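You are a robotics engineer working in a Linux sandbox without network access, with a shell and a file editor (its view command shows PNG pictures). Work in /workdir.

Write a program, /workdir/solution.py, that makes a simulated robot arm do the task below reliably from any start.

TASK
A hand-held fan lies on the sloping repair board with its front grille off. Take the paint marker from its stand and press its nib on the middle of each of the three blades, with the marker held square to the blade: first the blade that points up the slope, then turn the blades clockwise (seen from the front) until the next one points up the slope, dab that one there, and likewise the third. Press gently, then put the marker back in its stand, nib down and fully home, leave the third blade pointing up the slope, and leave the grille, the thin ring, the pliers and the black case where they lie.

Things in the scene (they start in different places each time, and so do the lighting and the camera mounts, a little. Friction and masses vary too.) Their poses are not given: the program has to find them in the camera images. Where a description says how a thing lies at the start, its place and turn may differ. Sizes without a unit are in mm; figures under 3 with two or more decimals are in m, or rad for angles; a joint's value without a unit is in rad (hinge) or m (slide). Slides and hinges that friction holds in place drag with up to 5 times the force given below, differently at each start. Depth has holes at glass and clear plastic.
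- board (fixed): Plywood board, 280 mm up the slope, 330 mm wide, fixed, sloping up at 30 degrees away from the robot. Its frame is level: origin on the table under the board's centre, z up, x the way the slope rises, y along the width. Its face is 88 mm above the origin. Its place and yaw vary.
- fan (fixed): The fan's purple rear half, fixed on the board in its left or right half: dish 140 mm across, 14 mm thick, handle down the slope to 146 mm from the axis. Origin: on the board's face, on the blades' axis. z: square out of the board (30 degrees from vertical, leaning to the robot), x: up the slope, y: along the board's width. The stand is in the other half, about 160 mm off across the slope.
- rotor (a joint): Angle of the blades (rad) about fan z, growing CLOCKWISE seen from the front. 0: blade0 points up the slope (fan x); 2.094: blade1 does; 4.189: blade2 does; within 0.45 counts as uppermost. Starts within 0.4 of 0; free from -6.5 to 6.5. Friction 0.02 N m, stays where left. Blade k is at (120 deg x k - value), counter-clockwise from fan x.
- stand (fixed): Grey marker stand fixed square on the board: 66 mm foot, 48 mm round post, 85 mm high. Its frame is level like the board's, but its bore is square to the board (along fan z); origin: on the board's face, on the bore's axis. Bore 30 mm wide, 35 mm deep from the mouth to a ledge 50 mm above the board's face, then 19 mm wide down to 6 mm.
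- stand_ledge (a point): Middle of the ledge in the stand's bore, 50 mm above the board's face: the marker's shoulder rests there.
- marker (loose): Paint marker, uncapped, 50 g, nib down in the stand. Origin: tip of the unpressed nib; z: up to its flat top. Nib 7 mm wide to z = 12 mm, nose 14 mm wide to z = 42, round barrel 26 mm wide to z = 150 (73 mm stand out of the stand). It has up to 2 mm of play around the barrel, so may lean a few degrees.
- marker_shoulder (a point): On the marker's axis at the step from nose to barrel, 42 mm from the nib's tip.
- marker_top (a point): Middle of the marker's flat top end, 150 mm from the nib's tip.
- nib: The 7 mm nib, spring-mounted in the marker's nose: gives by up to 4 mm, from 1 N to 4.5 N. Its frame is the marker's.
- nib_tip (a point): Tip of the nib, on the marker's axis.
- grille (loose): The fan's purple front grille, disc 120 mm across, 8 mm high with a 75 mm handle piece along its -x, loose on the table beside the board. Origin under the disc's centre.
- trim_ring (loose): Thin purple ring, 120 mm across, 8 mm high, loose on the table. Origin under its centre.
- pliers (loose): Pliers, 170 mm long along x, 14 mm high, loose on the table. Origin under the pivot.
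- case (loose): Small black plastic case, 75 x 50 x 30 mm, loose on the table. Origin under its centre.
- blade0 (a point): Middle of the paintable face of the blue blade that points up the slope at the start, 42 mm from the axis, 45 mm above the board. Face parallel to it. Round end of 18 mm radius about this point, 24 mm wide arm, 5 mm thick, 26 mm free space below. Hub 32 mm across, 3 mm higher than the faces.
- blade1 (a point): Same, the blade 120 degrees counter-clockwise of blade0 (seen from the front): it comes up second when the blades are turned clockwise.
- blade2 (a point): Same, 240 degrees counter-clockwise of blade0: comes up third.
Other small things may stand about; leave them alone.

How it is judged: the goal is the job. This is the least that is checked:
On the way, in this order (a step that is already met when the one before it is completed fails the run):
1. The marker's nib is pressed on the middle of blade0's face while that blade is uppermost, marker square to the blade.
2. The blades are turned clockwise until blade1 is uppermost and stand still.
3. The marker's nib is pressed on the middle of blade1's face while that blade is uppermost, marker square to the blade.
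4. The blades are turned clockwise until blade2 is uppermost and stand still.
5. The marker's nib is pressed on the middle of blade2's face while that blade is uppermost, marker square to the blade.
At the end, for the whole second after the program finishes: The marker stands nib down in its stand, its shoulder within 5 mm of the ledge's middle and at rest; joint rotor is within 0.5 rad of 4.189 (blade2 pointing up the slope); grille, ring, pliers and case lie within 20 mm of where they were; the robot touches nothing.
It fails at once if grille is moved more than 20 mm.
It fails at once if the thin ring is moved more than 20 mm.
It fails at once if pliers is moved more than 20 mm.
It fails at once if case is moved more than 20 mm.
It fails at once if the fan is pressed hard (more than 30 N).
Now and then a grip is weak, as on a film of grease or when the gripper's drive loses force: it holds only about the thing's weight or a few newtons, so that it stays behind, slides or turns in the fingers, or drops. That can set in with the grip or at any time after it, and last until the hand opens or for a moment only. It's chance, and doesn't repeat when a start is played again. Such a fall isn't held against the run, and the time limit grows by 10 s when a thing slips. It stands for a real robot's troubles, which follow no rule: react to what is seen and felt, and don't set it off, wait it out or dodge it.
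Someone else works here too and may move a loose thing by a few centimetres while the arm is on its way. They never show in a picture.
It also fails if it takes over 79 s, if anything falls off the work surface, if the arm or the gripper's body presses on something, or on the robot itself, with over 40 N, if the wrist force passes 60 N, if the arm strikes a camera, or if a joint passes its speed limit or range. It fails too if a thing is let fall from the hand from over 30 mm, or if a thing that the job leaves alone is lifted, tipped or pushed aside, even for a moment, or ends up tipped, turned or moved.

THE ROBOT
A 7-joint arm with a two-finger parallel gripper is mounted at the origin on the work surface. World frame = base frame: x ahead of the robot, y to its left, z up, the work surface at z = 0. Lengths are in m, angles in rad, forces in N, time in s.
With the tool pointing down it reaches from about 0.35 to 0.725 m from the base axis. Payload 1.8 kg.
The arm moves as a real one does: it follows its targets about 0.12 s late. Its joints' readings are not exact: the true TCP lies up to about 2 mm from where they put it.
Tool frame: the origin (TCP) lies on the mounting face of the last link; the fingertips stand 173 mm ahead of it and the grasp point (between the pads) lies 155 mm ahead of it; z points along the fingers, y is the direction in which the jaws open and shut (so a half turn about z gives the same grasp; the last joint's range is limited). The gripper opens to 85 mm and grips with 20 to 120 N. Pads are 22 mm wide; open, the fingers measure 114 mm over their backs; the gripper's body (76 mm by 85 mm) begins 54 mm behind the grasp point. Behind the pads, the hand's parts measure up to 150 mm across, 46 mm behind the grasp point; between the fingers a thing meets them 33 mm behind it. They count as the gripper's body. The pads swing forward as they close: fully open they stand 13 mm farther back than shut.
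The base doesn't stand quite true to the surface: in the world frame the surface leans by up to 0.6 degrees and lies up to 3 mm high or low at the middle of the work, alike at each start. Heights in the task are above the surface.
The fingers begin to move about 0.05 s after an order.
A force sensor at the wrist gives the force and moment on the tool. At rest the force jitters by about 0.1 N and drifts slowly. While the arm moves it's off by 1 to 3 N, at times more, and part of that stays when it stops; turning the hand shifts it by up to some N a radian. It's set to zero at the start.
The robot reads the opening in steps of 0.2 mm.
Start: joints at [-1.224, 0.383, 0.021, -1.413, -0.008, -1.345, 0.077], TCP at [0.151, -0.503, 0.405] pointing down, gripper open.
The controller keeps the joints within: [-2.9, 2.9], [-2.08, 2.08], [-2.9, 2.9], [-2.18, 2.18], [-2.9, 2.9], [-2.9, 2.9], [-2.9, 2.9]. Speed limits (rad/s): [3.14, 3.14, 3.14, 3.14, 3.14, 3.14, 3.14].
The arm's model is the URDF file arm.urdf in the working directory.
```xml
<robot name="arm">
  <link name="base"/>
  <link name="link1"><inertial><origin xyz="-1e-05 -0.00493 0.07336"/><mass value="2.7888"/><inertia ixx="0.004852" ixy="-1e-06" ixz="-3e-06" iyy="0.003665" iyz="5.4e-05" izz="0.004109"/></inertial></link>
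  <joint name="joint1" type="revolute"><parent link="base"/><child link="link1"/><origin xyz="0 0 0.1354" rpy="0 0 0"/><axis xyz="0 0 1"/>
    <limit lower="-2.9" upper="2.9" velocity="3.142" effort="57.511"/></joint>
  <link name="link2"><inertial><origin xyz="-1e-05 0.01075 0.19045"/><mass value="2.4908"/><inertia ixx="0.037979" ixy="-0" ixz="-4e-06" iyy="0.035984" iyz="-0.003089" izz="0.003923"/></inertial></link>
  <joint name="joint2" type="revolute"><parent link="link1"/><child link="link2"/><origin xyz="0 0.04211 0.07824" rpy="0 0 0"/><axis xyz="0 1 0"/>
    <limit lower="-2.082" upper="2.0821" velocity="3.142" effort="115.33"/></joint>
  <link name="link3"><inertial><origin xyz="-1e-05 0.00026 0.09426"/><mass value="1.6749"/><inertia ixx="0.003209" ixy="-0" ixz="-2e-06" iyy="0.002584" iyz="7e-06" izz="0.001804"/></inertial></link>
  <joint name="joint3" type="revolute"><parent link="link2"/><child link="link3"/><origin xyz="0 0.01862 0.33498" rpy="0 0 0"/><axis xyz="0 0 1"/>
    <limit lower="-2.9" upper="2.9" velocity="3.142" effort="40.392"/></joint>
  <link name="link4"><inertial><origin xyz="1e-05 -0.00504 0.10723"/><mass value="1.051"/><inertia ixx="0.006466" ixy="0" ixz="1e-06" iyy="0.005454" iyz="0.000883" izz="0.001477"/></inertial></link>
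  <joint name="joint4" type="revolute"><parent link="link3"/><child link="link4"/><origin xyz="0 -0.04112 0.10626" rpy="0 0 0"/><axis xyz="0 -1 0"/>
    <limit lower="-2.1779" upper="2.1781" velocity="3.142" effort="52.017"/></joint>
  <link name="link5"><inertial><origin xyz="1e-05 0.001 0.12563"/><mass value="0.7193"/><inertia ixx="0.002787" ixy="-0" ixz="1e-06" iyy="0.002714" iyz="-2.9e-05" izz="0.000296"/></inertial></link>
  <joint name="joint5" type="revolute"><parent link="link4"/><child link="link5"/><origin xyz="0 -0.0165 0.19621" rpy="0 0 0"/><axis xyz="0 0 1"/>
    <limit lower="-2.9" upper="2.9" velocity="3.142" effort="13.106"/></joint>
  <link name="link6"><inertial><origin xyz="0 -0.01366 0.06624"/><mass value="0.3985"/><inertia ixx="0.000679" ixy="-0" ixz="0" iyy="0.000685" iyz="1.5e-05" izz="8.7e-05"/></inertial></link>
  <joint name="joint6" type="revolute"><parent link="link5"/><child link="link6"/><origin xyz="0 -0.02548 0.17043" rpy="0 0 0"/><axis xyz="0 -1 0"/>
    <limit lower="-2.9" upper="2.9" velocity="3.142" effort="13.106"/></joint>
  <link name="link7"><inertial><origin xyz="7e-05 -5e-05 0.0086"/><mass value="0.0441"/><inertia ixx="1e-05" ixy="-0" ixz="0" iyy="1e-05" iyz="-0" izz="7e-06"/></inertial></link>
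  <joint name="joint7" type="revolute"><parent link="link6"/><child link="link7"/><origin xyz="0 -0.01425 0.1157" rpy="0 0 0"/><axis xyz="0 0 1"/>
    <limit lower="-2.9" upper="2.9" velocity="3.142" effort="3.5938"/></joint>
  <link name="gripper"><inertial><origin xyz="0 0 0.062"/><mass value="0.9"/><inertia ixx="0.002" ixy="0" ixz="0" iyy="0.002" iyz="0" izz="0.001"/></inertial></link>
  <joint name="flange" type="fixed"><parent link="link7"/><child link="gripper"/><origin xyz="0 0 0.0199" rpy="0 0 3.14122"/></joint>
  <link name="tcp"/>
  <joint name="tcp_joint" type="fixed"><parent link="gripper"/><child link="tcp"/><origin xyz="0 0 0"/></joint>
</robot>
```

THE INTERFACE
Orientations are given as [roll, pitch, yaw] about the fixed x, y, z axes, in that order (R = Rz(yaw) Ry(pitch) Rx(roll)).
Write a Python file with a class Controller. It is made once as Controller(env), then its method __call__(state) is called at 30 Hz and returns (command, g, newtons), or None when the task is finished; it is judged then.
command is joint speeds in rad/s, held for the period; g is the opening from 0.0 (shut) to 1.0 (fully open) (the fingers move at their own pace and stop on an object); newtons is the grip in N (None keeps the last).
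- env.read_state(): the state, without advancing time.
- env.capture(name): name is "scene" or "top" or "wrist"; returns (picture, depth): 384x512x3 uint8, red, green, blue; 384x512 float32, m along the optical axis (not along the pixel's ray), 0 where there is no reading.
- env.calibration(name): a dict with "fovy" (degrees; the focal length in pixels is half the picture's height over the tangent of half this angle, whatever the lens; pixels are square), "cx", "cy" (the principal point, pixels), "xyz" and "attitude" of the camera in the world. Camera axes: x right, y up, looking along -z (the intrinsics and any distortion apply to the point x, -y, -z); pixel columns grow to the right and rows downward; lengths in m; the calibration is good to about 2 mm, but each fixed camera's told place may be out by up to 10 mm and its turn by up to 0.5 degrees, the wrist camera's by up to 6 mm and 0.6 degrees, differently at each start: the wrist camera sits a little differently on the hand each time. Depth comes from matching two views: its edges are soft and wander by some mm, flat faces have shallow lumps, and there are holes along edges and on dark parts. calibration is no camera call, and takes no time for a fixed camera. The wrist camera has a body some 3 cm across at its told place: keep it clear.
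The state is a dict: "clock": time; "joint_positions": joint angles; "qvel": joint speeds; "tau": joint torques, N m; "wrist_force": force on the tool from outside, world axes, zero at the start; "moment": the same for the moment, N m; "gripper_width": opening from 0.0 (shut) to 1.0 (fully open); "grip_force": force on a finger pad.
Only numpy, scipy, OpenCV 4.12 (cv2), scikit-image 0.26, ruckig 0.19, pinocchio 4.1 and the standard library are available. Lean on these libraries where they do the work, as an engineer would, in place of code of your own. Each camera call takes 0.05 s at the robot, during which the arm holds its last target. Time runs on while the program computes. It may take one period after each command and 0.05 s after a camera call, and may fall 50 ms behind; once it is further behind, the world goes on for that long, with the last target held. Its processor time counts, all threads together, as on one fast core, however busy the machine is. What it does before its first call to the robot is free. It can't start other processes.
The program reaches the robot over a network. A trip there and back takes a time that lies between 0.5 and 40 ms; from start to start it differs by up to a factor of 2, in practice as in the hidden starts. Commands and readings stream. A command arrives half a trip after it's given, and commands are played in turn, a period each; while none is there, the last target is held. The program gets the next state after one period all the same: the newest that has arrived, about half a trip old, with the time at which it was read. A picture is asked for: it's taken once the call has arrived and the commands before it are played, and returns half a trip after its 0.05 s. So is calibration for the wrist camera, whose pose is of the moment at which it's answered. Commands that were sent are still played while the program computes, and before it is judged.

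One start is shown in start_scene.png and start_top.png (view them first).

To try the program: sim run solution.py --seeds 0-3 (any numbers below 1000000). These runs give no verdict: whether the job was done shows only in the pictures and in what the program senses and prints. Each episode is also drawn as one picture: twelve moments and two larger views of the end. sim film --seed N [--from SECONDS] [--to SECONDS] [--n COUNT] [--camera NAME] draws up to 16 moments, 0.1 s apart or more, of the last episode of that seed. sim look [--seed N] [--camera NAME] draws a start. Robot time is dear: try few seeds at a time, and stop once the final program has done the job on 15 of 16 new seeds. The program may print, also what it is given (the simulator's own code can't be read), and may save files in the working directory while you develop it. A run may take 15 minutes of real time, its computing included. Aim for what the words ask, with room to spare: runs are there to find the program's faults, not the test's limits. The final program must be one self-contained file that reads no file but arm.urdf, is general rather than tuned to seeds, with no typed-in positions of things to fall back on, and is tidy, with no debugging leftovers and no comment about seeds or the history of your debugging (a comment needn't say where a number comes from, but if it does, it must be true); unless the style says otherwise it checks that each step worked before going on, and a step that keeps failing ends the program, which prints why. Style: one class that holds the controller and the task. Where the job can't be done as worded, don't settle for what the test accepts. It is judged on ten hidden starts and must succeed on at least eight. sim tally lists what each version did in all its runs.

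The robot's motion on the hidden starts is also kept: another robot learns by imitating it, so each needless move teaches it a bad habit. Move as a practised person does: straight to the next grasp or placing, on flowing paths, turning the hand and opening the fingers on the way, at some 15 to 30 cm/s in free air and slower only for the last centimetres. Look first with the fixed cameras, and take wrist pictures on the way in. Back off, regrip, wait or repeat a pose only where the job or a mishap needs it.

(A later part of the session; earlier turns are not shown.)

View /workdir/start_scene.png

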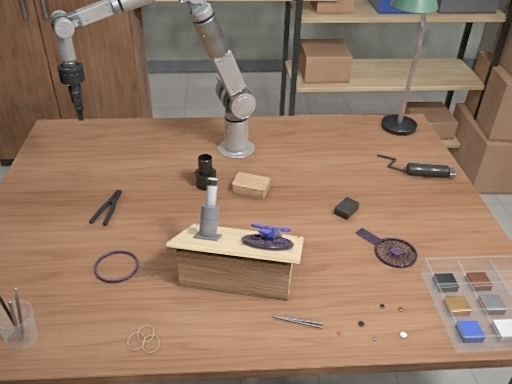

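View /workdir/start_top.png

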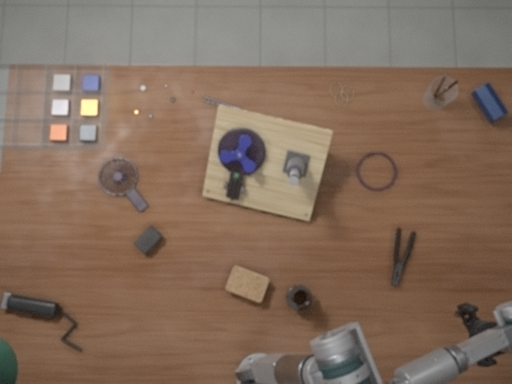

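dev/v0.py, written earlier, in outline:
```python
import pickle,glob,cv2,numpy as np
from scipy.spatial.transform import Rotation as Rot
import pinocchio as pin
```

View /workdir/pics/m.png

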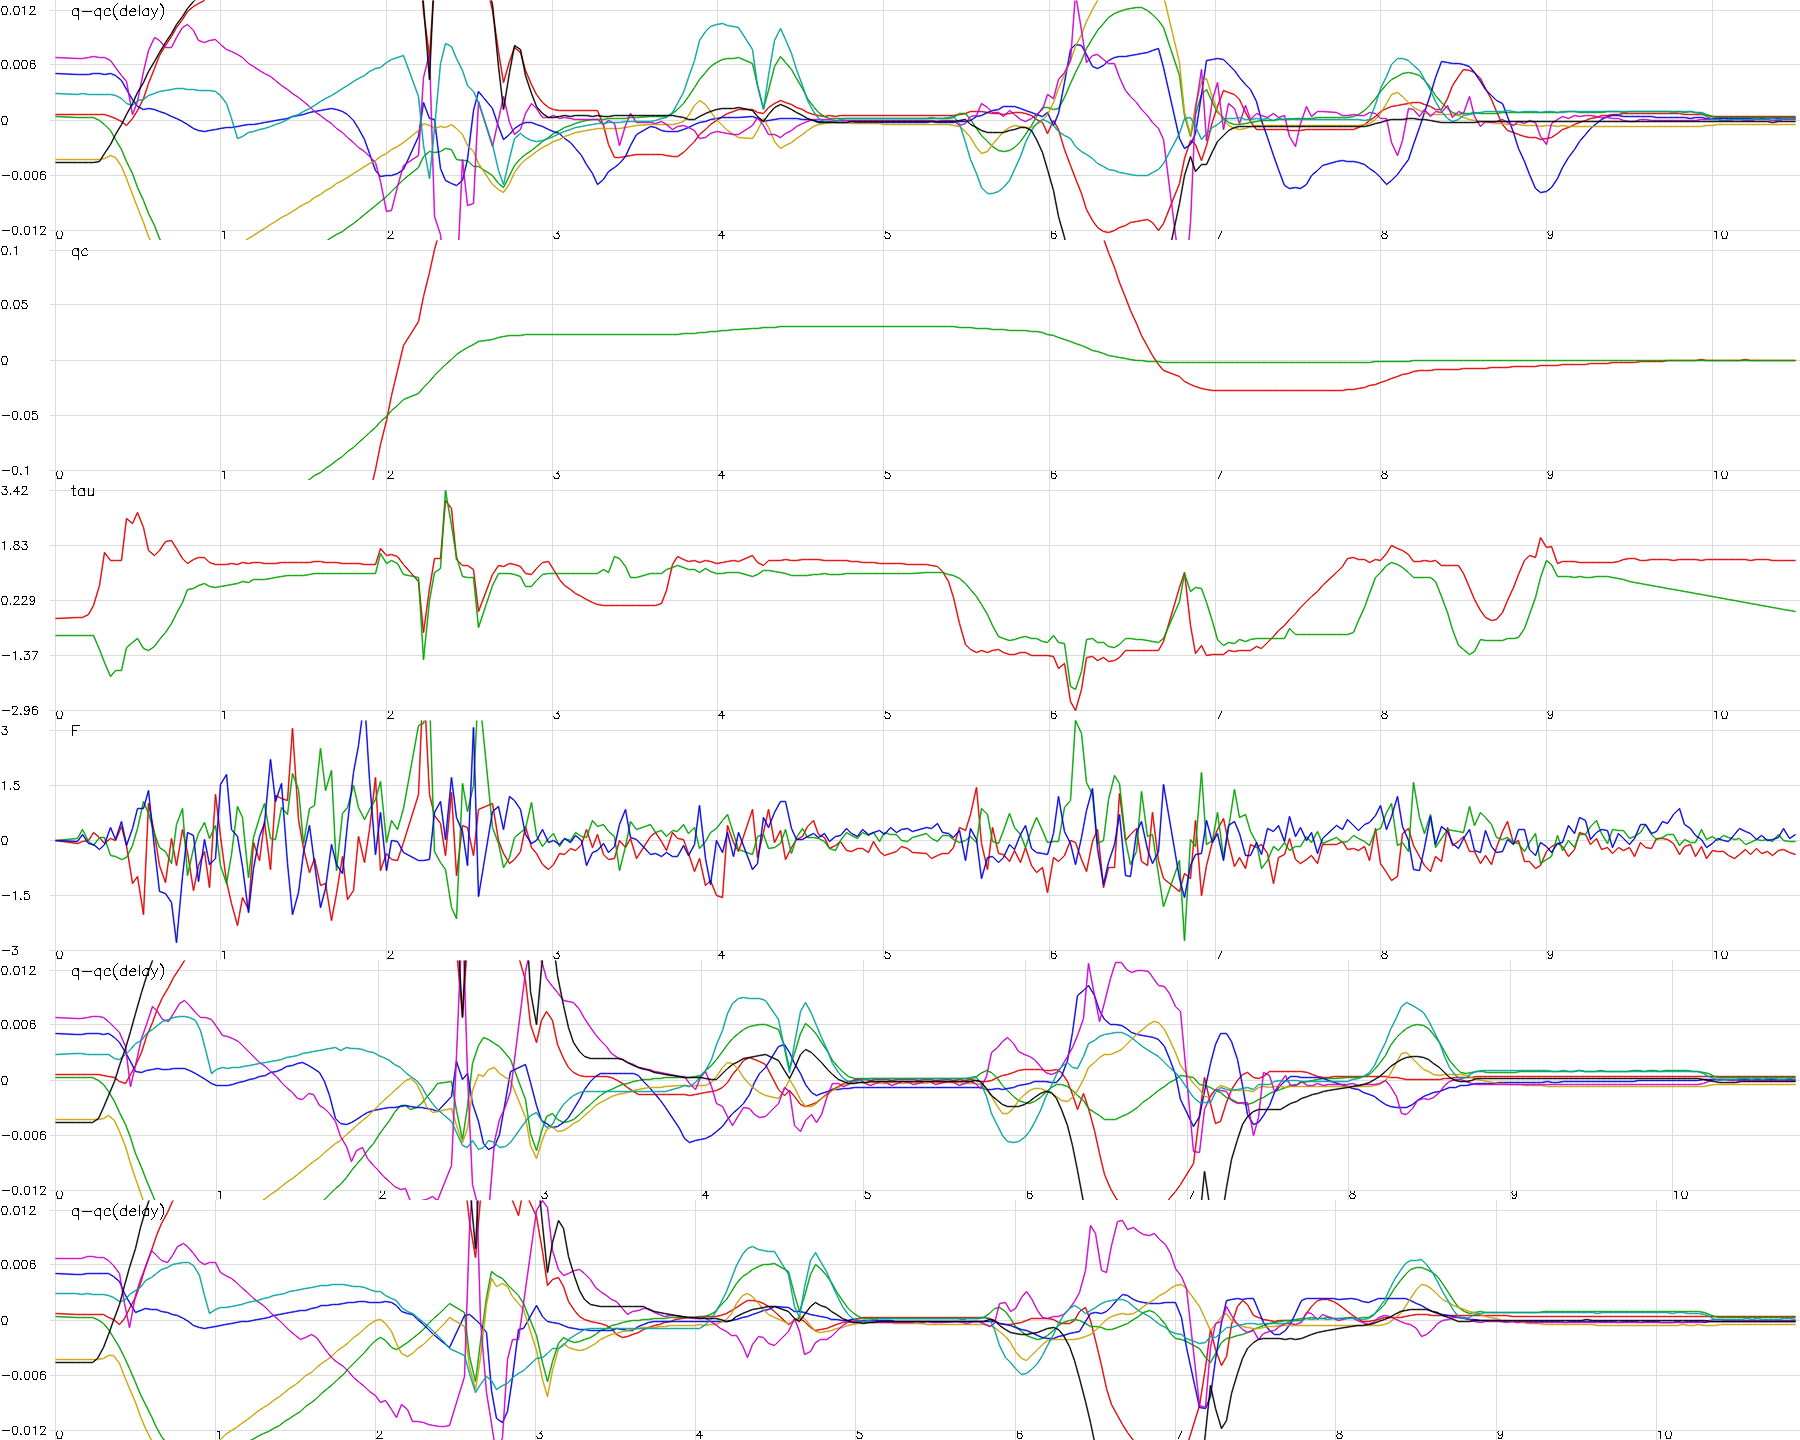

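```bash
cd /workdir; cat > dev/v4.py <<'E'
import sys;sys.path.insert(0,'dev')
from v0 import *
np.set_printoptions(precision=4,suppress=True,linewidth=160)
rows=[]
for i,fn in enumerate(sorted(glob.glob('data/p1*'))):
    log,pics=pickle.load(open(fn,'rb'));r=[]
    for p in pics[2:]:
        P=cloud(p['dep'],p['cal']);ok=(p['dep']>.2)&(P[...,2]>.03)
        Q=P[ok][::7];A=np.c_[Q[:,:2],np.ones(len(Q))];w=np.ones(len(Q),bool)
        rng=np.random.default_rng(0);best=0
        for _ in range(100):
            k=rng.choice(len(Q),3);c=np.linalg.lstsq(A[k],Q[k,2],rcond=None)[0];ww=abs(A@c-Q[:,2])<.003
            if ww.sum()>best:best=ww.sum();w=ww
        for th in (.004,.003,.003):
            c=np.linalg.lstsq(A[w],Q[w,2],rcond=None)[0];w=abs(A@c-Q[:,2])<th
        n=np.array([-c[0],-c[1],1]);n/=np.linalg.norm(n);H=(P[...,2]-P[...,:2]@c[:2]-c[2])*n[2]
        if p['tag']=='mv1':x0=Q[w].mean(0)
        t=(p['dep']>0.14)&(abs(H-.158)<.006)&(np.mgrid[:384,:512][0]<245)
        t=cv2.morphologyEx(t.astype(np.uint8),cv2.MORPH_OPEN,np.ones((7,7)))>0
        b=(abs(H-.045)<.005)&(p['im'][...,2]>1.4*p['im'][...,0])
        print(p['tag'],'tilt %.2f yaw %.2f'%(np.degrees(np.arccos(n[2])),np.degrees(np.arctan2(c[1],c[0]))),'off %.4f'%((x0[2]-x0[:2]@c[:2]-c[2])*n[2]),'rms %.4f'%np.std((A@c-Q[:,2])[w]),'top',P[t].mean(0) if 'fan' not in p['tag'] else '',np.median(H[t]).round(4),'blade',np.median(H[b]).round(4),P[b].mean(0))
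        if p['tag'] in('hover','low','fanlow'):
            z=cv2.applyColorMap(np.clip((H+.005)/(0.17 if p['tag']!='fanlow' else .06)*255,0,255).astype(np.uint8),cv2.COLORMAP_TURBO);z[p['dep']==0]=0
            for a in (p['im'][...,::-1],z):
                r.append(cv2.resize(a[110:270,210:330] if p['tag']!='fanlow' else a[90:250,250:390],None,fx=2.6,fy=2.6,interpolation=cv2.INTER_NEAREST))
    rows.append(np.hstack(r))
cv2.imwrite('pics/m.png',np.vstack(rows))
E
python3 dev/v4.py 2>&1 | grep -v -i warn
```

View /workdir/pics/m.png

```text
  print(p['tag'],'tilt %.2f yaw %.2f'%(np.degrees(np.arccos(n[2])),np.degrees(np.arctan2(c[1],c[0]))),'off %.4f'%((x0[2]-x0[:2]@c[:2]-c[2])*n[2]),'rms %.4f'%np.std((A@c-Q[:,2])[w]),'top',P[t].mean(0) if 'fan' not in p['tag'] else '',np.median(H[t]).round(4),'blade',np.median(H[b]).round(4),P[b].mean(0))
  ret = um.true_divide(
  return _methods._mean(a, axis=axis, dtype=dtype,
  ret = ret.dtype.type(ret / rcount)
mv1 tilt 31.31 yaw 13.87 off -0.0000 rms 0.0010 top [ 0.2443 -0.12    0.0573] 0.155 blade 0.0454 [ 0.623  -0.1102  0.1534]
mv2 tilt 30.71 yaw 13.81 off -0.0008 rms 0.0009 top [0.516  0.0241 0.2429] 0.1588 blade 0.0454 [ 0.6175 -0.1039  0.1521]
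hover tilt 30.47 yaw 14.08 off -0.0029 rms 0.0009 top [0.5119 0.0174 0.2424] 0.159 blade 0.0453 [ 0.6081 -0.105   0.1483]
mv3 tilt 30.41 yaw 13.99 off 0.0020 rms 0.0009 top [0.5139 0.0178 0.2378] 0.1588 blade 0.0451 [ 0.599  -0.0998  0.1379]
low tilt 30.45 yaw 13.96 off -0.0034 rms 0.0009 top [0.5117 0.0165 0.2427] 0.1589 blade 0.0451 [ 0.5823 -0.0958  0.1351]
mv4 tilt 30.48 yaw 13.53 off -0.0031 rms 0.0009 top [nan nan nan] nan blade 0.0453 [ 0.6144 -0.1384  0.1481]
fan tilt 30.49 yaw 13.97 off -0.0038 rms 0.0009 top  nan blade 0.0453 [ 0.6112 -0.1278  0.1482]
fanlow tilt 30.47 yaw 13.89 off -0.0041 rms 0.0009 top  0.1576 blade 0.0453 [ 0.6109 -0.1287  0.1482]
mv1 tilt 31.52 yaw -15.99 off -0.0000 rms 0.0009 top [nan nan nan] nan blade 0.0451 [ 0.5542 -0.0833  0.1519]
mv2 tilt 31.01 yaw -15.20 off 0.0007 rms 0.0010 top [0.5335 0.0909 0.2418] 0.1577 blade 0.0451 [ 0.5521 -0.0725  0.1474]
hover tilt 30.80 yaw -15.71 off 0.0008 rms 0.0010 top [0.5305 0.0797 0.2413] 0.1578 blade 0.0452 [ 0.5545 -0.0779  0.1499]
mv3 tilt 30.74 yaw -15.76 off 0.0058 rms 0.0009 top [0.5324 0.0791 0.2366] 0.1578 blade 0.045 [ 0.5526 -0.0671  0.1409]
low tilt 30.79 yaw -15.71 off 0.0007 rms 0.0009 top [0.5294 0.0786 0.2409] 0.1578 blade 0.0449 [ 0.5469 -0.0607  0.1423]
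mv4 tilt 30.84 yaw -16.38 off 0.0020 rms 0.0009 top [nan nan nan] nan blade 0.045 [ 0.5425 -0.105   0.1464]
fan tilt 30.89 yaw -15.63 off 0.0004 rms 0.0009 top  nan blade 0.045 [ 0.5444 -0.0934  0.1468]
fanlow tilt 30.90 yaw -15.67 off 0.0004 rms 0.0008 top  nan blade 0.045 [ 0.5434 -0.0937  0.1464]
mv1 tilt 30.76 yaw -13.92 off 0.0000 rms 0.0009 top [nan nan nan] nan blade 0.045 [ 0.6557 -0.1115  0.1483]
mv2 tilt 30.24 yaw -12.81 off -0.0003 rms 0.0010 top [0.6305 0.0595 0.241 ] 0.1575 blade 0.045 [ 0.6537 -0.1036  0.1455]
hover tilt 30.07 yaw -13.48 off -0.0013 rms 0.0009 top [0.6253 0.0493 0.2402] 0.1577 blade 0.045 [ 0.6539 -0.106   0.1477]
mv3 tilt 30.02 yaw -13.58 off 0.0047 rms 0.0009 top [0.6283 0.0473 0.2351] 0.1577 blade 0.045 [ 0.6524 -0.0975  0.1385]
low tilt 30.09 yaw -13.49 off -0.0013 rms 0.0009 top [0.6254 0.0468 0.2405] 0.1577 blade 0.0449 [ 0.6462 -0.0894  0.1406]
mv4 tilt 30.16 yaw -14.12 off -0.0007 rms 0.0009 top [nan nan nan] nan blade 0.045 [ 0.6446 -0.1343  0.146 ]
fan tilt 30.15 yaw -13.50 off -0.0018 rms 0.0009 top  nan blade 0.045 [ 0.6459 -0.1213  0.1456]
fanlow tilt 30.15 yaw -13.52 off -0.0018 rms 0.0008 top  nan blade 0.045 [ 0.6458 -0.1227  0.1459]
```

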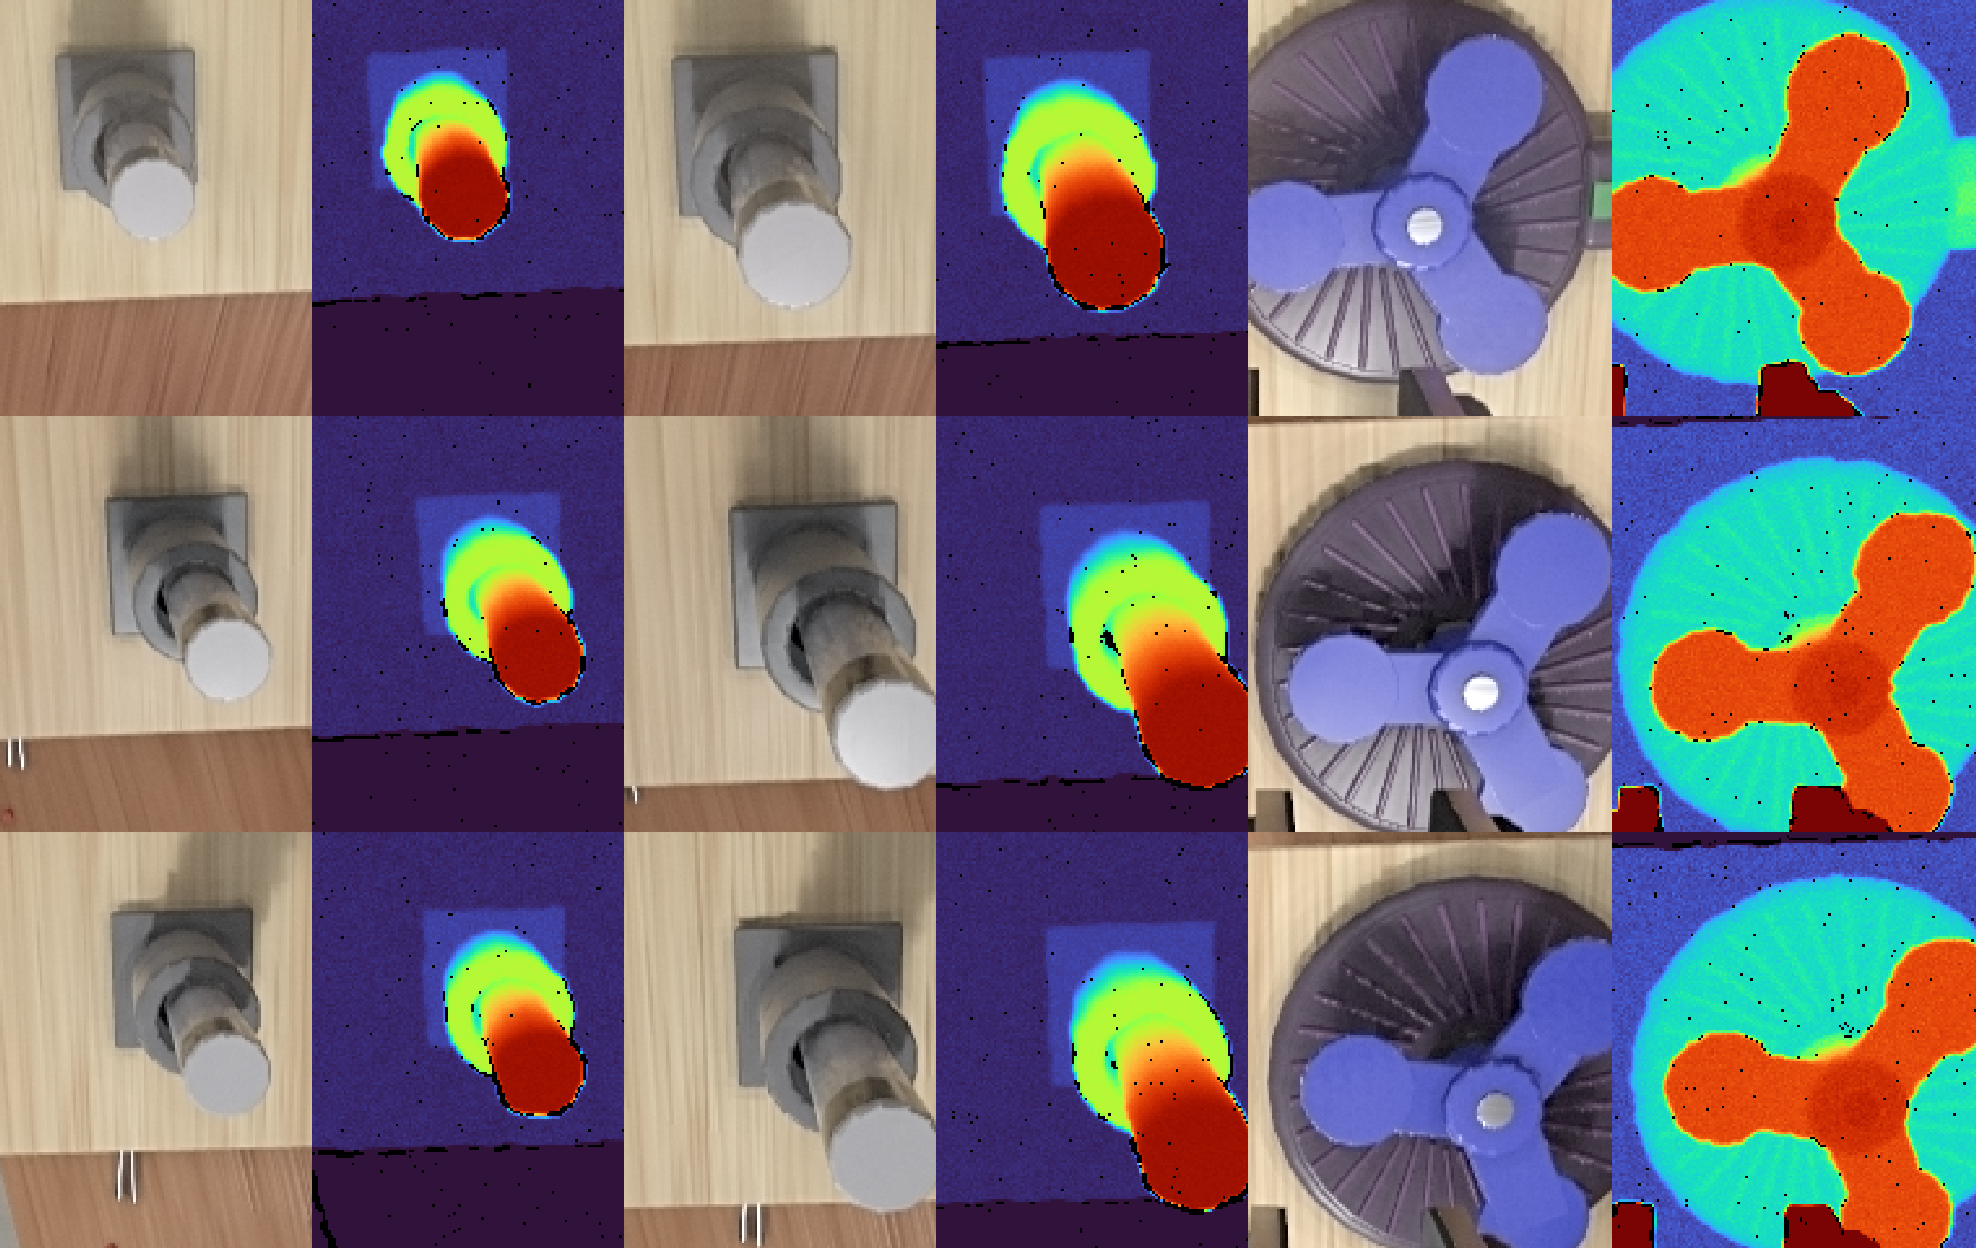

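```bash
cd /workdir; cat > solution.py <<'E'
"""Dab the three blades of a hand-held fan with a paint marker, then put the marker back."""
from collections import deque
from types import SimpleNamespace

import cv2
import numpy as np
import pinocchio as pin
import ruckig
from scipy.optimize import least_squares
from scipy.spatial.transform import Rotation

DT = 1 / 30
THIRD = 2 * np.pi / 3
EX, EY, EZ = np.eye(3)

# Hand. Its frame is the tool's, moved to the grasp point.
GRASP_AHEAD = 0.155
JAW_SPAN = 0.085
PAD_HALF_WIDTH = 0.011
OPEN_TIP_AHEAD = 0.005
GRIP_FORCE = 50.0
READY_OPENING = 0.65

# Things. Heights are measured square to the board's face.
BOARD_SLOPE = np.radians(30)
MOUTH_H, LEDGE_H, POST_R = 0.085, 0.050, 0.024
MARKER_LEN, SHOULDER, BARREL_R, NOSE_R = 0.150, 0.042, 0.013, 0.007
SEATED_H = LEDGE_H - SHOULDER
BLADE_H, BLADE_ORBIT, BLADE_R, ARM_HALF_WIDTH = 0.045, 0.042, 0.018, 0.012

# The way the job is done.
TOP_BEHIND_GRASP = 0.024
CARRY_H = MOUTH_H + 0.022
HOVER_H = BLADE_H + 0.020
SWEEP_H = 0.0235
NOSE_LAG = 2 * np.arcsin((BLADE_R + NOSE_R) / (2 * BLADE_ORBIT))
PRESS_FORCE = 3.8
FREE_SPEED, NEAR_SPEED, SWEEP_SPEED, TOUCH_SPEED = 0.30, 0.15, 0.09, 0.010


class Failure(Exception):
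    """The job cannot go on."""


class Controller:
    """Runs the task as a generator that is stepped once per control period."""

    def __init__(self, env):
        self.env = env
        self.model = pin.buildModelFromUrdf("arm.urdf")
        tcp = self.model.frames[self.model.getFrameId("tcp")]
        self.hand_id = self.model.addFrame(pin.Frame(
            "hand", tcp.parentJoint, tcp.placement * pin.SE3(np.eye(3), GRASP_AHEAD * EZ),
            pin.FrameType.OP_FRAME))
        self.data = self.model.createData()

        self.state = env.read_state()
        self.q = np.array(self.state["joint_positions"], float)
        self.target = self.hand_at(self.q)
        self.goal = self.target.copy()
        self.trim = np.zeros(7)
        self.past_q = deque([self.q.copy()] * 4, maxlen=4)
        self.forces = deque(maxlen=12)
        self.strokes = []
        self.opening = 1.0

        self.mount = self.wrist_rays = None
        self.stand = self.fan = None
        self.rotor = 0.0
        self.hold = None
        self.steps = self.task()

    def __call__(self, state):
        self.state = state
        self.forces.append(np.array(state["wrist_force"]))
        try:
            next(self.steps)
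        except StopIteration:
            return None
        except Failure as why:
            print(f"Stopped: {why}")
            return None
        self.advance_strokes()
        return self.joint_speeds(), self.opening, GRIP_FORCE

    # ------------------------------------------------------------------ task

    def task(self):
        self.survey()
        self.calibrate_wrist()
        yield from self.take_marker()
        yield from self.carry_to_fan()
        for blade in range(3):
            if blade:
                yield from self.turn_to(blade)
            yield from self.dab(blade)
        yield from self.put_back()
        print("Done")

    def take_marker(self):
        self.hold = pin.SE3(np.array([[0., -1, 0], [-1, 0, 0], [0, 0, -1]]),
                            (MARKER_LEN - TOP_BEHIND_GRASP) * EZ)
        self.opening = READY_OPENING
        self.move_nib(self.stand, [0, 0, SEATED_H + 0.085], FREE_SPEED)
        yield from self.until_within(0.012)
        self.move_nib(self.stand, [0, 0, SEATED_H + 0.045], NEAR_SPEED)
        yield from self.until_within(0.012)
        view = self.look()
        self.locate_stand(view)
        self.move_nib(self.stand, [0, 0, SEATED_H], 0.09)
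        yield from self.settle(0.001, 1.0)
        self.opening = 0.0
        yield from self.wait(0.5)
        self.measure_hold(self.look())

    def carry_to_fan(self):
        self.move_nib(self.stand, [0, 0, CARRY_H], NEAR_SPEED)
        yield from self.until_within(0.018)
        self.move_nib(self.fan, self.orbit(-self.rotor, CARRY_H), FREE_SPEED)
        yield from self.until_within(0.08)
        self.move_nib(self.fan, self.orbit(-self.rotor, HOVER_H), NEAR_SPEED)
        yield from self.until_within(0.006)
        view = self.look()
        self.measure_hold(view)
        self.locate_rotor(view, self.rotor)

    def dab(self, blade):
        angle = blade * THIRD - self.rotor
        self.move_nib(self.fan, self.orbit(angle, BLADE_H + 0.004), 0.05)
        yield from self.settle(0.002, 1.0)
        zero = np.median(self.forces, axis=0)
        self.move_nib(self.fan, self.orbit(angle, BLADE_H - 0.008), TOUCH_SPEED)
        while self.strokes and self.push(zero, self.fan) < 2.2:
            yield
        self.halt()
        yield from self.wait(0.5)
        print("press", self.push(zero, self.fan, 6), self.nib_in(self.fan) - self.orbit(angle, BLADE_H))
        view = self.look()
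        self.measure_hold(view)
        self.locate_rotor(view, self.rotor)

    def turn_to(self, blade):
        pushed = (blade - 1) * THIRD - self.rotor
        start, end = pushed + np.radians(56), NOSE_LAG - THIRD
        self.move_nib(self.fan, self.orbit(pushed, BLADE_H + 0.012), NEAR_SPEED)
        yield from self.until_within(0.006)
        self.move_nib(self.fan, self.orbit(start, BLADE_H + 0.012), NEAR_SPEED)
        yield from self.until_within(0.010)
        self.move_nib(self.fan, self.orbit(start, SWEEP_H), NEAR_SPEED)
        yield from self.until_within(0.005)
        self.sweep(start, end)
        yield from self.until_within(BLADE_ORBIT * THIRD / 2)
        view = self.look()
        self.measure_hold(view)
        self.locate_rotor(view, self.rotor + np.radians(45))
        yield from self.until_within(0.0)
        self.move_nib(self.fan, self.orbit(end, HOVER_H), NEAR_SPEED)
        yield from self.until_within(0.025)
        self.move_nib(self.fan, self.orbit(0, HOVER_H), NEAR_SPEED)
        yield from self.until_within(0.004)
        view = self.look()
        self.measure_hold(view)
        self.locate_rotor(view, self.rotor + np.radians(45))

    def put_back(self):
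        here = self.nib_in(self.fan)
        self.move_nib(self.fan, [here[0], here[1], CARRY_H], NEAR_SPEED)
        yield from self.until_within(0.050)
        self.move_nib(self.stand, [0, 0, CARRY_H], FREE_SPEED)
        yield from self.until_within(0.005)
        view = self.look()
        self.measure_hold(view)
        self.locate_stand(view)
        self.move_nib(self.stand, [0, 0, MOUTH_H - SHOULDER + 0.004], 0.10)
        yield from self.settle(0.001, 1.0)
        self.measure_hold(self.look())
        zero = np.median(self.forces, axis=0)
        for height, speed in ((MOUTH_H - SHOULDER - 0.008, 0.015), (SEATED_H + 0.003, 0.05), (SEATED_H - 0.003, 0.008)):
            self.move_nib(self.stand, [0, 0, height], speed)
            while self.strokes and self.push(zero, self.stand) < 4:
                yield
            if self.strokes:
                break
        self.halt()
        yield from self.wait(0.3)
        print("seat", self.push(zero, self.stand), self.nib_in(self.stand))
        self.opening = READY_OPENING
        yield from self.wait(0.3)
        self.move_nib(self.stand, [0, 0, SEATED_H + 0.07], NEAR_SPEED)
        yield from self.until_within(0.0)
        self.locate_stand(self.look())

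    # ---------------------------------------------------------------- motion

    def hand_at(self, q):
        pin.framesForwardKinematics(self.model, self.data, np.asarray(q, float))
        return self.data.oMf[self.hand_id].copy()

    def hand(self):
        return self.hand_at(self.state["joint_positions"])

    def nib_in(self, frame):
        """Where the joint readings put the unpressed nib, in the given frame."""
        return frame.actInv(self.hand().act(self.hold.translation))

    def push(self, zero, frame, samples=2):
        """Force on the tool along the frame's z."""
        return (np.mean(list(self.forces)[-samples:], axis=0) - zero) @ frame.rotation[:, 2]

    @staticmethod
    def orbit(angle, height):
        """Point of the fan frame on the circle through the blades' middles."""
        return np.array([BLADE_ORBIT * np.cos(angle), BLADE_ORBIT * np.sin(angle), height])

    def add_stroke(self, length, speed, path):
        """Start a jerk-limited stroke. path(0..1) gives its shift and turn so far.

        Strokes that run at the same time add up, which rounds corners and blends in corrections.
        """
        request = ruckig.InputParameter(1)
        request.target_position = [max(length, 1e-6)]
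        request.max_velocity, request.max_acceleration, request.max_jerk = [speed], [0.6], [3.0]
        profile = ruckig.Trajectory(1)
        ruckig.Ruckig(1).calculate(request, profile)
        self.strokes.append(SimpleNamespace(
            profile=profile, length=max(length, 1e-6), path=path, time=0.0, part=0.0))
        self.goal = self.displaced(self.goal, path(1.0))

    @staticmethod
    def displaced(pose, step):
        return pin.SE3(pin.exp3(step[3:]) @ pose.rotation, pose.translation + step[:3])

    @staticmethod
    def step_between(start, end):
        return np.r_[end.translation - start.translation, pin.log3(end.rotation @ start.rotation.T)]

    def move_hand(self, pose, speed):
        step = self.step_between(self.goal, pose)
        length = max(np.linalg.norm(step[:3]), 0.2 * np.linalg.norm(step[3:]))
        self.add_stroke(length, speed, lambda part: part * step)

    def move_nib(self, frame, point, speed):
        """Send the nib to a point of a frame on the board, the marker square to the board."""
        self.move_hand(frame * pin.SE3(np.eye(3), np.array(point, float)) * self.hold.inverse(), speed)

    def sweep(self, start, end):
        """Carry the nib round the fan's axis."""
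        axes = self.fan.rotation.copy()

        def path(part):
            shift = self.orbit(start + part * (end - start), 0) - self.orbit(start, 0)
            return np.r_[axes @ shift, 0, 0, 0]
        self.add_stroke(BLADE_ORBIT * abs(end - start), SWEEP_SPEED, path)

    def advance_strokes(self):
        for stroke in self.strokes:
            stroke.time = min(stroke.time + DT, stroke.profile.duration)
            part = stroke.profile.at_time(stroke.time)[0][0] / stroke.length
            self.target = self.displaced(self.target, stroke.path(part) - stroke.path(stroke.part))
            stroke.part = part
        self.strokes = [s for s in self.strokes if s.time < s.profile.duration]
        if not self.strokes:
            self.goal = self.target.copy()

    def halt(self):
        self.strokes = []
        self.goal = self.target.copy()

    def until_within(self, distance):
        """Wait until no stroke has more than this far to go."""
        while any(s.length * (1 - s.part) >= distance for s in self.strokes):
            yield

    def wait(self, seconds):
        for _ in range(round(seconds / DT)):
            yield

    def settle(self, tolerance, patience):
        """Finish the strokes and let the arm catch up sideways, for a limited time."""
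        yield from self.until_within(0.0005)
        for _ in range(round(patience / DT)):
            miss = self.goal.actInv(self.hand().act(self.hold.translation)) - self.hold.translation
            if np.linalg.norm(miss[:2]) < tolerance and abs(miss[2]) < 0.002:
                return
            yield

    def joint_speeds(self):
        """Speeds that take the joint targets to the hand's target in one period."""
        weights = np.diag([1, 1, 0.1, 1, 1, 1, 1])
        q = self.q.copy()
        for _ in range(3):
            error = self.step_between(self.hand_at(q), self.target)
            jacobian = pin.computeFrameJacobian(self.model, self.data, q, self.hand_id, pin.LOCAL_WORLD_ALIGNED)
            q += weights @ jacobian.T @ np.linalg.solve(jacobian @ weights @ jacobian.T + 1e-5 * np.eye(6), error)
        q = np.clip(q, self.model.lowerPositionLimit + 0.03, self.model.upperPositionLimit - 0.03)
        speeds = (q - self.q) / DT
        speeds /= max(1.0, np.abs(speeds).max() / 2.2)
        self.q += speeds * DT
        return speeds

    # ------------------------------------------------------------ perception

    @staticmethod
    def camera_model(calibration):
        """Camera pose and each pixel's ray, scaled to unit depth."""
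        focal = 192 / np.tan(np.radians(calibration["fovy"]) / 2)
        rows, cols = np.mgrid[:384, :512]
        rays = np.dstack([(cols - calibration["cx"]) / focal, (calibration["cy"] - rows) / focal,
                          -np.ones(rows.shape)]).astype(np.float32)
        turn = Rotation.from_euler("xyz", calibration["attitude"]).as_matrix()
        return pin.SE3(turn, np.array(calibration["xyz"], float)), rays

    @staticmethod
    def cloud(pose, points):
        return cv2.transform(points, pose.homogeneous[:3])

    @staticmethod
    def refit_frame(frame, points, bands):
        """Lay a frame (z out of the face, x up the slope) on the points near its xy plane."""
        origin, normal = frame.translation, frame.rotation[:, 2]
        for band in bands:
            face = points[np.abs((points - origin) @ normal) < band]
            if len(face) < 50:
                raise Failure("the board's face is not in view")
            middle = face.mean(axis=0)
            normal = np.linalg.eigh(np.cov(face.T))[1][:, 0]
            normal = normal * np.sign(normal[2])
            origin = origin - normal * ((origin - middle) @ normal)
        across = np.cross(normal, EZ)
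        across /= np.linalg.norm(across)
        return pin.SE3(np.c_[np.cross(across, normal), across, normal], origin)

    @staticmethod
    def largest_blob(mask):
        count, labels, stats, _ = cv2.connectedComponentsWithStats(mask.astype(np.uint8))
        if count < 2:
            return np.zeros(mask.shape, bool)
        return labels == 1 + stats[1:, cv2.CC_STAT_AREA].argmax()

    def survey(self):
        """Find the board, the stand and the rotor in the top camera."""
        picture, depth = self.env.capture("top")
        camera, rays = self.camera_model(self.env.calibration("top"))
        depth = cv2.medianBlur(depth, 3)
        points = self.cloud(camera, rays * depth[..., None])
        smooth = cv2.blur(points, (7, 7))
        normals = np.cross(cv2.Sobel(smooth, -1, 0, 1, ksize=5), cv2.Sobel(smooth, -1, 1, 0, ksize=5))
        normals /= np.linalg.norm(normals, axis=2, keepdims=True) + 1e-12
        height = points[..., 2]
        sloping = (np.abs(np.arccos(np.clip(normals[..., 2], -1, 1)) - BOARD_SLOPE) < 0.15) & (height > 0.02) & (height < 0.2)
        face = self.largest_blob(sloping)
        if face.sum() < 500:
            raise Failure("the board was not found")
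        guess = pin.SE3(pin.Quaternion.FromTwoVectors(EZ, normals[face].mean(axis=0).astype(float)).matrix(),
                        points[face].mean(axis=0).astype(float))
        board = self.refit_frame(guess, points[face], (0.015, 0.006))
        local = self.cloud(board.inverse(), points)
        over = (np.abs(local[..., 0]) < 0.17) & (np.abs(local[..., 1]) < 0.25) & (depth > 0)
        board = self.refit_frame(board, points[over & (height > 0.03)], (0.006, 0.005))
        local = self.cloud(board.inverse(), points)
        blue = picture[..., 2] > 1.25 * picture[..., :2].max(axis=2)
        blades = local[self.largest_blob(over & blue & (np.abs(local[..., 2] - BLADE_H) < 0.015))]
        top = local[self.largest_blob(over & (np.abs(local[..., 2] - SEATED_H - MARKER_LEN) < 0.02))]
        if len(blades) < 100 or len(top) < 10:
            raise Failure("the blades or the marker were not found")
        hub = blades[:, :2].mean(axis=0)
        spokes = (blades[:, :2] - hub) @ [1, 1j]
        self.rotor = -np.angle(np.sum(spokes ** 3)) / 3
        self.fan = board * pin.SE3(np.eye(3), np.r_[hub, 0.0])
        self.stand = board * pin.SE3(np.eye(3), np.r_[top[:, :2].mean(axis=0), 0.0])

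    def calibrate_wrist(self):
        """Correct the wrist camera's place on the hand from the outline of the open fingertips."""
        picture, depth = self.env.capture("wrist")
        told, self.wrist_rays = self.camera_model(self.env.calibration("wrist"))
        self.mount = self.hand_at(self.env.read_state()["joint_positions"]).inverse() * told
        points = self.cloud(self.mount, self.wrist_rays * depth[..., None])
        shade = np.log(picture.mean(axis=2, dtype=np.float32) + 10)

        def edge(profile):
            """Place of the steepest step, to a part of a pixel."""
            slope = np.abs(np.diff(profile))
            peak = 1 + slope[1:-1].argmax()
            return peak + 0.5 + (slope[peak + 1] - slope[peak - 1]) / slope[peak - 1:peak + 2].sum()

        normals, offsets = [], []
        for side in (-1, 1):
            corner = np.array([PAD_HALF_WIDTH, side * JAW_SPAN / 2, OPEN_TIP_AHEAD])
            finger = self.largest_blob((depth > 0) & (np.linalg.norm(points - corner, axis=2) < 0.04))
            if finger.sum() < 300:
                raise Failure("the wrist camera does not see the fingers")
            top = np.flatnonzero(finger.sum(axis=1) >= 8)[0]
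            col = int(np.flatnonzero(finger[top + 2]).mean()) + 2 * side
            end = (top - 6 + edge(shade[top - 6:top + 7, col - 2:col + 3].mean(axis=1)), col)
            row = top + 18
            cols = np.flatnonzero(finger[row - 2:row + 3].any(axis=0))
            inner = cols[0] if side > 0 else cols[-1]
            lip = (row, inner - 6 + edge(shade[row - 4:row + 5, inner - 6:inner + 7].mean(axis=0)))
            for (v, u), along in ((end, EY), (lip, EX)):
                ray = cv2.getRectSubPix(self.wrist_rays, (1, 1), (float(u), float(v)))[0, 0]
                normal = np.cross(self.mount.rotation @ ray, along)
                normals.append(normal / np.linalg.norm(normal))
                offsets.append(normals[-1] @ corner)
        place = np.linalg.lstsq(np.array(normals), np.array(offsets), rcond=None)[0]
        print("mount", (place - self.mount.translation) * 1000)
        self.mount.translation = place

    def look(self):
        """Take a wrist picture; its moment lies between the readings before and after the call."""
        before = self.env.read_state()
        depth = self.env.capture("wrist")[1]
        after = self.env.read_state()
        part = max(0.0, 1 - 0.05 / (after["clock"] - before["clock"]))
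        hand = self.hand_at((1 - part) * before["joint_positions"] + part * after["joint_positions"])
        depth = cv2.medianBlur(depth, 3)
        return SimpleNamespace(camera=hand * self.mount, hand=hand, valid=depth > 0,
                               points=self.wrist_rays * depth[..., None])

    def relevel(self, view, frame):
        """Refit a frame to the board's face around it."""
        points = self.cloud(view.camera, np.ascontiguousarray(view.points[::4, ::4]))[view.valid[::4, ::4]]
        local = (points - frame.translation) @ frame.rotation
        close = (np.linalg.norm(local[:, :2], axis=1) < 0.15) & (np.abs(local[:, 2]) < 0.035)
        counts, bins = np.histogram(local[close, 2], bins=35, range=(-0.035, 0.035))
        counts = np.convolve(counts, [1, 1, 1], "same")
        level = bins[np.flatnonzero(counts >= 0.6 * counts.max())[0]] + 0.002
        return self.refit_frame(frame * pin.SE3(np.eye(3), level * EZ), points[close], (0.006, 0.003, 0.002))

    def outline(self, view, frame, height, radius, band):
        """Points (x, y) of the frame where a flat face at this height falls away."""
        camera = frame.inverse() * view.camera
        local = self.cloud(camera, view.points)
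        rise = local[..., 2] - height
        face = view.valid & (np.abs(rise) < band) & (np.hypot(local[..., 0], local[..., 1]) < radius)
        face = cv2.morphologyEx(face.astype(np.uint8), cv2.MORPH_OPEN, np.ones((3, 3)))
        rim = (cv2.dilate(face, np.ones((3, 3))) - cv2.erode(face, np.ones((3, 3)))) > 0
        lower = cv2.dilate((view.valid & (rise < -2 * band)).astype(np.uint8), np.ones((7, 7))) > 0
        higher = cv2.dilate((view.valid & (rise > 2 * band)).astype(np.uint8), np.ones((9, 9))) > 0
        rays = self.wrist_rays[rim & lower & ~higher] @ camera.rotation.T
        eye = camera.translation
        return eye[:2] + rays[:, :2] * ((height - eye[2]) / rays[:, 2:])

    @staticmethod
    def fit_circle(points, radius):
        fit = least_squares(lambda x: np.r_[np.linalg.norm(points - x[:2], axis=1) - x[2], 3 * (x[2] - radius)],
                            np.r_[points.mean(axis=0), radius], loss="soft_l1", f_scale=0.0005, x_scale=0.001)
        return fit.x[:2], fit.x[2], np.median(np.abs(fit.fun))

    def locate_stand(self, view):
        frame = self.relevel(view, self.stand)
        rim = self.outline(view, frame, MOUTH_H, 0.06, 0.003)
        centre, radius, miss = self.fit_circle(rim, POST_R)
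        self.stand = frame * pin.SE3(np.eye(3), np.r_[centre, 0.0])
        print("stand", len(rim), centre * 1000, radius * 1000, miss * 1000, self.stand.translation)
        rim = self.outline(view, self.stand, SEATED_H + MARKER_LEN, 0.03, 0.004)
        if len(rim) > 20:
            print("  top", len(rim), [1000 * v for v in self.fit_circle(rim, BARREL_R)])

    def locate_rotor(self, view, expected):
        frame = self.relevel(view, self.fan)
        rim = self.outline(view, frame, BLADE_H, 0.085, 0.005) @ [1, 1j]

        def distance(x):
            """Signed distance of the rim points from the rotor's outline."""
            spoke = (rim - x[0] - 1j * x[1]) * np.exp(1j * x[2])
            spoke = spoke * np.exp(-1j * THIRD * np.round(np.angle(spoke) / THIRD))
            arm = np.abs(spoke - np.clip(spoke.real, 0, BLADE_ORBIT)) - ARM_HALF_WIDTH
            return np.minimum(arm, np.abs(spoke - BLADE_ORBIT) - BLADE_R) - 0.0005

        rim = rim[::2]
        angle = min(expected + np.linspace(-THIRD / 2, THIRD / 2, 25),
                    key=lambda a: np.minimum(np.abs(distance([0, 0, a])), 0.01).sum())
        fit = least_squares(distance, [0, 0, angle], loss="soft_l1", f_scale=0.001, x_scale=[0.001, 0.001, 0.02])
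        self.fan = frame * pin.SE3(np.eye(3), np.r_[fit.x[:2], 0.0])
        self.rotor = fit.x[2]
        print("rotor", len(rim), fit.x * [1000, 1000, 1], np.median(np.abs(fit.fun)) * 1000, self.fan.translation)

    def measure_hold(self, view):
        points = self.cloud(self.mount, view.points)[view.valid]
        points = points[(np.abs(points[:, 1]) < 0.009) & (points[:, 2] > -0.04) & (np.linalg.norm(points, axis=1) < 0.07)]
        side = points[points[:, 2] > -0.01]
        x = side[:, 0] - np.sqrt(BARREL_R ** 2 - side[:, 1] ** 2)
        slope, offset = np.polyfit(side[:, 2], x, 1)
        top = points[(np.hypot(points[:, 0] - offset, points[:, 1]) < 0.008) & (points[:, 2] < 0)]
        print("hold", len(side), np.degrees(slope), offset * 1000, len(top), np.median(top[:, 2]) * 1000)
E
cat > dev/tail.py <<'E'

import pickle as _pk, time as _tm, builtins as _bi
np.set_printoptions(precision=4, suppress=True, linewidth=170)
_Base = Controller
class _Env:
    def __init__(s, env): s.env=env; s.pics=[]
    def read_state(s): return s.env.read_state()
    def calibration(s,n): return s.env.calibration(n)
    def capture(s,n):
        a=s.env.read_state(); r=s.env.capture(n)
        s.pics.append(dict(n=n,im=r[0],dep=r[1],a=a,b=s.env.read_state(),cal=s.env.calibration(n) if n!='wrist' or len(s.pics)<3 else None)); return r
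class Controller(_Base):
    def __init__(s, env):
        s.log=[]; s.lines=[]
        def pr(*a):
            t=' '.join([f"{s.state['clock']:6.2f}"]+[f'{x:.3f}' if isinstance(x,(float,np.floating)) else str(x) for x in a]); s.lines.append(t); _bi.print(t)
        globals()['print']=pr
        super().__init__(_Env(env))
    def look(s):
        v=super().look()
        s.env.pics[-1].update({k:(getattr(s,k).homogeneous if getattr(s,k) is not None else None) for k in ('mount','stand','fan','hold')},rotor=s.rotor,hand=v.hand.homogeneous)
        return v
    def dump(s):
        name=f'/workdir/data/r_{_tm.time_ns()}.pkl'; _bi.print(name)
        _pk.dump(dict(log=s.log,pics=s.env.pics,lines=s.lines,stand=s.stand.homogeneous,fan=s.fan.homogeneous),open(name,'wb'))
    def __call__(s, st):
        try: r=super().__call__(st)
        except Exception:
            s.dump(); raise
        s.log.append((st,s.q.copy(),s.target.homogeneous,s.hand().homogeneous,s.opening))
        if r is None: s.dump()
        return r
E
cat > dev/go.sh <<'E'
#!/bin/bash
cd /workdir; cat solution.py dev/tail.py $2 > dev/logged.py; sim run dev/logged.py --seeds $1
E
chmod +x dev/go.sh
cat > dev/off0.py <<'E'
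import sys,glob,pickle,time;sys.path.insert(0,'.')
import numpy as np;np.set_printoptions(precision=4,suppress=True,linewidth=160)
from solution import *
class Env:
    def __init__(s,d):s.d=d
    def read_state(s):return s.d['state']
    def capture(s,n):return s.d[n]
    def calibration(s,n):return s.d[n+'_cal']
for fn in sorted(glob.glob('data/p0*')):
    c=Controller(Env(pickle.load(open(fn,'rb'))));t=time.time();c.survey();t1=time.time();c.calibrate_wrist();print(c.stand.translation,c.fan.translation,c.rotor,t1-t,time.time()-t1)
for fn in sorted(glob.glob('data/p1*')):
    log,pics=pickle.load(open(fn,'rb'))
    e=Env(dict(state=pics[1]['a'],top=(pics[0]['im'],pics[0]['dep']),top_cal=pics[0]['cal'],wrist=(pics[1]['im'],pics[1]['dep']),wrist_cal=pics[1]['cal']))
    c=Controller(e);c.survey();c.calibrate_wrist();print(c.stand.translation,c.fan.translation,c.rotor)
    for p in pics[3:]:
        it=iter([p['a'],p['b']]);e.read_state=lambda:next(it);e.d['wrist']=(p['im'],p['dep'])
        t=time.time();v=c.look();print(p['tag'],end=' ')
        if p['tag'] in('mv2','hover','mv3','low'):c.locate_stand(v)
        else:c.locate_rotor(v,c.rotor)
        print('   t',round(time.time()-t,3))
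E
python3 dev/off0.py
```

```text
mount [3.2471 3.8896 2.9241]
[0.5803 0.0495 0.097 ] [ 0.6223 -0.1061  0.0984] -0.09829291754350193 0.10508847236633301 0.04445981979370117
mount [-0.2557  0.444   6.1888]
[ 0.6418 -0.0378  0.1155] [ 0.6474 -0.2004  0.1179] 0.09092846405900439 0.06113457679748535 0.04488062858581543
mount [ 5.2528 -0.9138  1.7946]
[0.7173 0.0278 0.1155] [ 0.6812 -0.1266  0.1168] 0.12559566391224966 0.05579853057861328 0.048181772232055664
mount [ 5.4194 -1.8774  3.6373]
[0.6208 0.056  0.1095] [ 0.5751 -0.098   0.1095] 0.00841865955757397 0.045096635818481445 0.04456615447998047
mount [-3.5431 -1.5124  0.0846]
[0.5402 0.01   0.0974] [0.5602 0.159  0.0968] -0.054323701187736835 0.0509037971496582 0.04747891426086426
mount [-0.3691 -0.2241 -2.6152]
[ 0.647  -0.0003  0.0943] [ 0.6109 -0.1548  0.0964] 0.29782623234627165 0.06053495407104492 0.04526352882385254
mount [3.2405 3.8536 2.9648]
[0.5803 0.0495 0.097 ] [ 0.6223 -0.1061  0.0984] -0.09829291754350193
mv2 stand 247 [  8.0284 -16.8307] 23.10985018239574 0.731460407630679 [0.5904 0.0346 0.1024]
  top 244 [array([-2.4192, -0.4205]), np.float64(12.703327617735585), np.float64(0.5617610747065145)]
   t 0.027
hover stand 262 [-0.0603 -0.5984] 22.880652394460306 0.7974423808337558 [0.5905 0.034  0.1023]
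  top 256 [array([-2.3865,  0.0715]), np.float64(12.54656731426462), np.float64(0.5074667238144613)]
   t 0.018
mv3 stand 314 [0.0312 0.35  ] 23.199614609623506 0.7868486706234628 [0.5904 0.0344 0.1025]
  top 288 [array([-2.5458, -0.4028]), np.float64(12.703522820952529), np.float64(0.5364168785542238)]
   t 0.02
low stand 384 [-0.332  -0.6647] 22.83739816995451 0.7765146463992525 [0.5901 0.0336 0.1025]
  top 348 [array([-2.5426,  0.1217]), np.float64(12.894622293239278), np.float64(0.3916303229339665)]
   t 0.02
mv4 rotor 518 [  6.7872 -18.9328  -0.0861] 1.0756939601891604 [ 0.6313 -0.1234  0.1041]
   t 0.019
fan rotor 506 [-0.0977 -0.1002 -0.0914] 0.9380820851366367 [ 0.6312 -0.1235  0.1042]
   t 0.014
fanlow rotor 594 [-0.0957 -0.4538 -0.0878] 0.8389507779412507 [ 0.6311 -0.124   0.1044]
   t 0.015
mount [ 5.4428 -1.9346  3.6232]
[0.6208 0.056  0.1095] [ 0.5751 -0.098   0.1095] 0.00841865955757397
mv2 stand 292 [-10.2556  -6.0853] 22.962299161555233 0.8937801266352546 [0.6106 0.0526 0.1045]
  top 252 [array([-1.429 , -0.7286]), np.float64(12.763434504562051), np.float64(0.5806128574084093)]
   t 0.02
hover stand 295 [ 0.1821 -0.4351] 22.56718292839689 0.8714762764270232 [0.6107 0.0521 0.1044]
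  top 264 [array([-1.3172,  0.0177]), np.float64(12.528215685161443), np.float64(0.523431695694512)]
   t 0.02
mv3 stand 346 [-0.1307  0.0026] 22.444743350108595 1.0007950546675575 [0.6106 0.0521 0.1043]
  top 308 [array([-1.572 ,  0.1738]), np.float64(12.686845825665106), np.float64(0.5111267949751905)]
   t 0.022
low stand 433 [ 0.2695 -0.5283] 22.33209154293341 0.9584286798592477 [0.6107 0.0515 0.1045]
  top 362 [array([-2.0847, -0.0584]), np.float64(12.861513845086034), np.float64(0.41471171975620247)]
   t 0.021
mv4 rotor 506 [-6.4096 -4.508   0.035 ] 1.3036647926830562 [ 0.569  -0.101   0.1054]
   t 0.016
fan rotor 479 [ 0.3346 -0.2983  0.0325] 1.010453726154792 [ 0.5692 -0.1013  0.1057]
   t 0.014
fanlow rotor 528 [-0.2697 -0.4746  0.0396] 0.9674567261534202 [ 0.5689 -0.1017  0.1055]
   t 0.014
mount [ 5.3005 -0.9513  1.7137]
[0.7173 0.0278 0.1155] [ 0.6812 -0.1266  0.1168] 0.12559566391224966
mv2 stand 281 [-16.6155  -6.2934] 22.32713149248238 0.8836241414400415 [0.7037 0.0245 0.1039]
  top 244 [array([-2.1118,  0.2467]), np.float64(12.463692669043747), np.float64(0.5592736895780153)]
   t 0.021
hover stand 301 [-0.3801  0.7184] 22.587162689908453 0.9293081109311551 [0.7035 0.0253 0.1037]
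  top 260 [array([-1.6902,  0.1314]), np.float64(12.44825286951819), np.float64(0.5411548420827164)]
   t 0.021
mv3 stand 347 [0.2246 0.0008] 22.554852902508046 0.8992526091132595 [0.7037 0.0252 0.1038]
  top 300 [array([-1.3022, -0.1138]), np.float64(12.584142903461071), np.float64(0.483861858094195)]
   t 0.022
low stand 427 [ 0.3553 -0.1159] 22.786968345845708 0.9712717146689916 [0.704  0.0251 0.104 ]
  top 355 [array([-1.3233, -0.2925]), np.float64(12.688027600076728), np.float64(0.44971015052938224)]
   t 0.024
mv4 rotor 512 [-15.7789  -6.2284   0.1467] 1.1669338478744649 [ 0.6684 -0.13    0.1055]
   t 0.019
fan rotor 491 [0.3035 0.0001 0.143 ] 1.0922472485992945 [ 0.6687 -0.1301  0.1057]
   t 0.016
fanlow rotor 533 [ 0.4975 -0.1537  0.1552] 1.0164070200297695 [ 0.6691 -0.1303  0.1059]
   t 0.016
```

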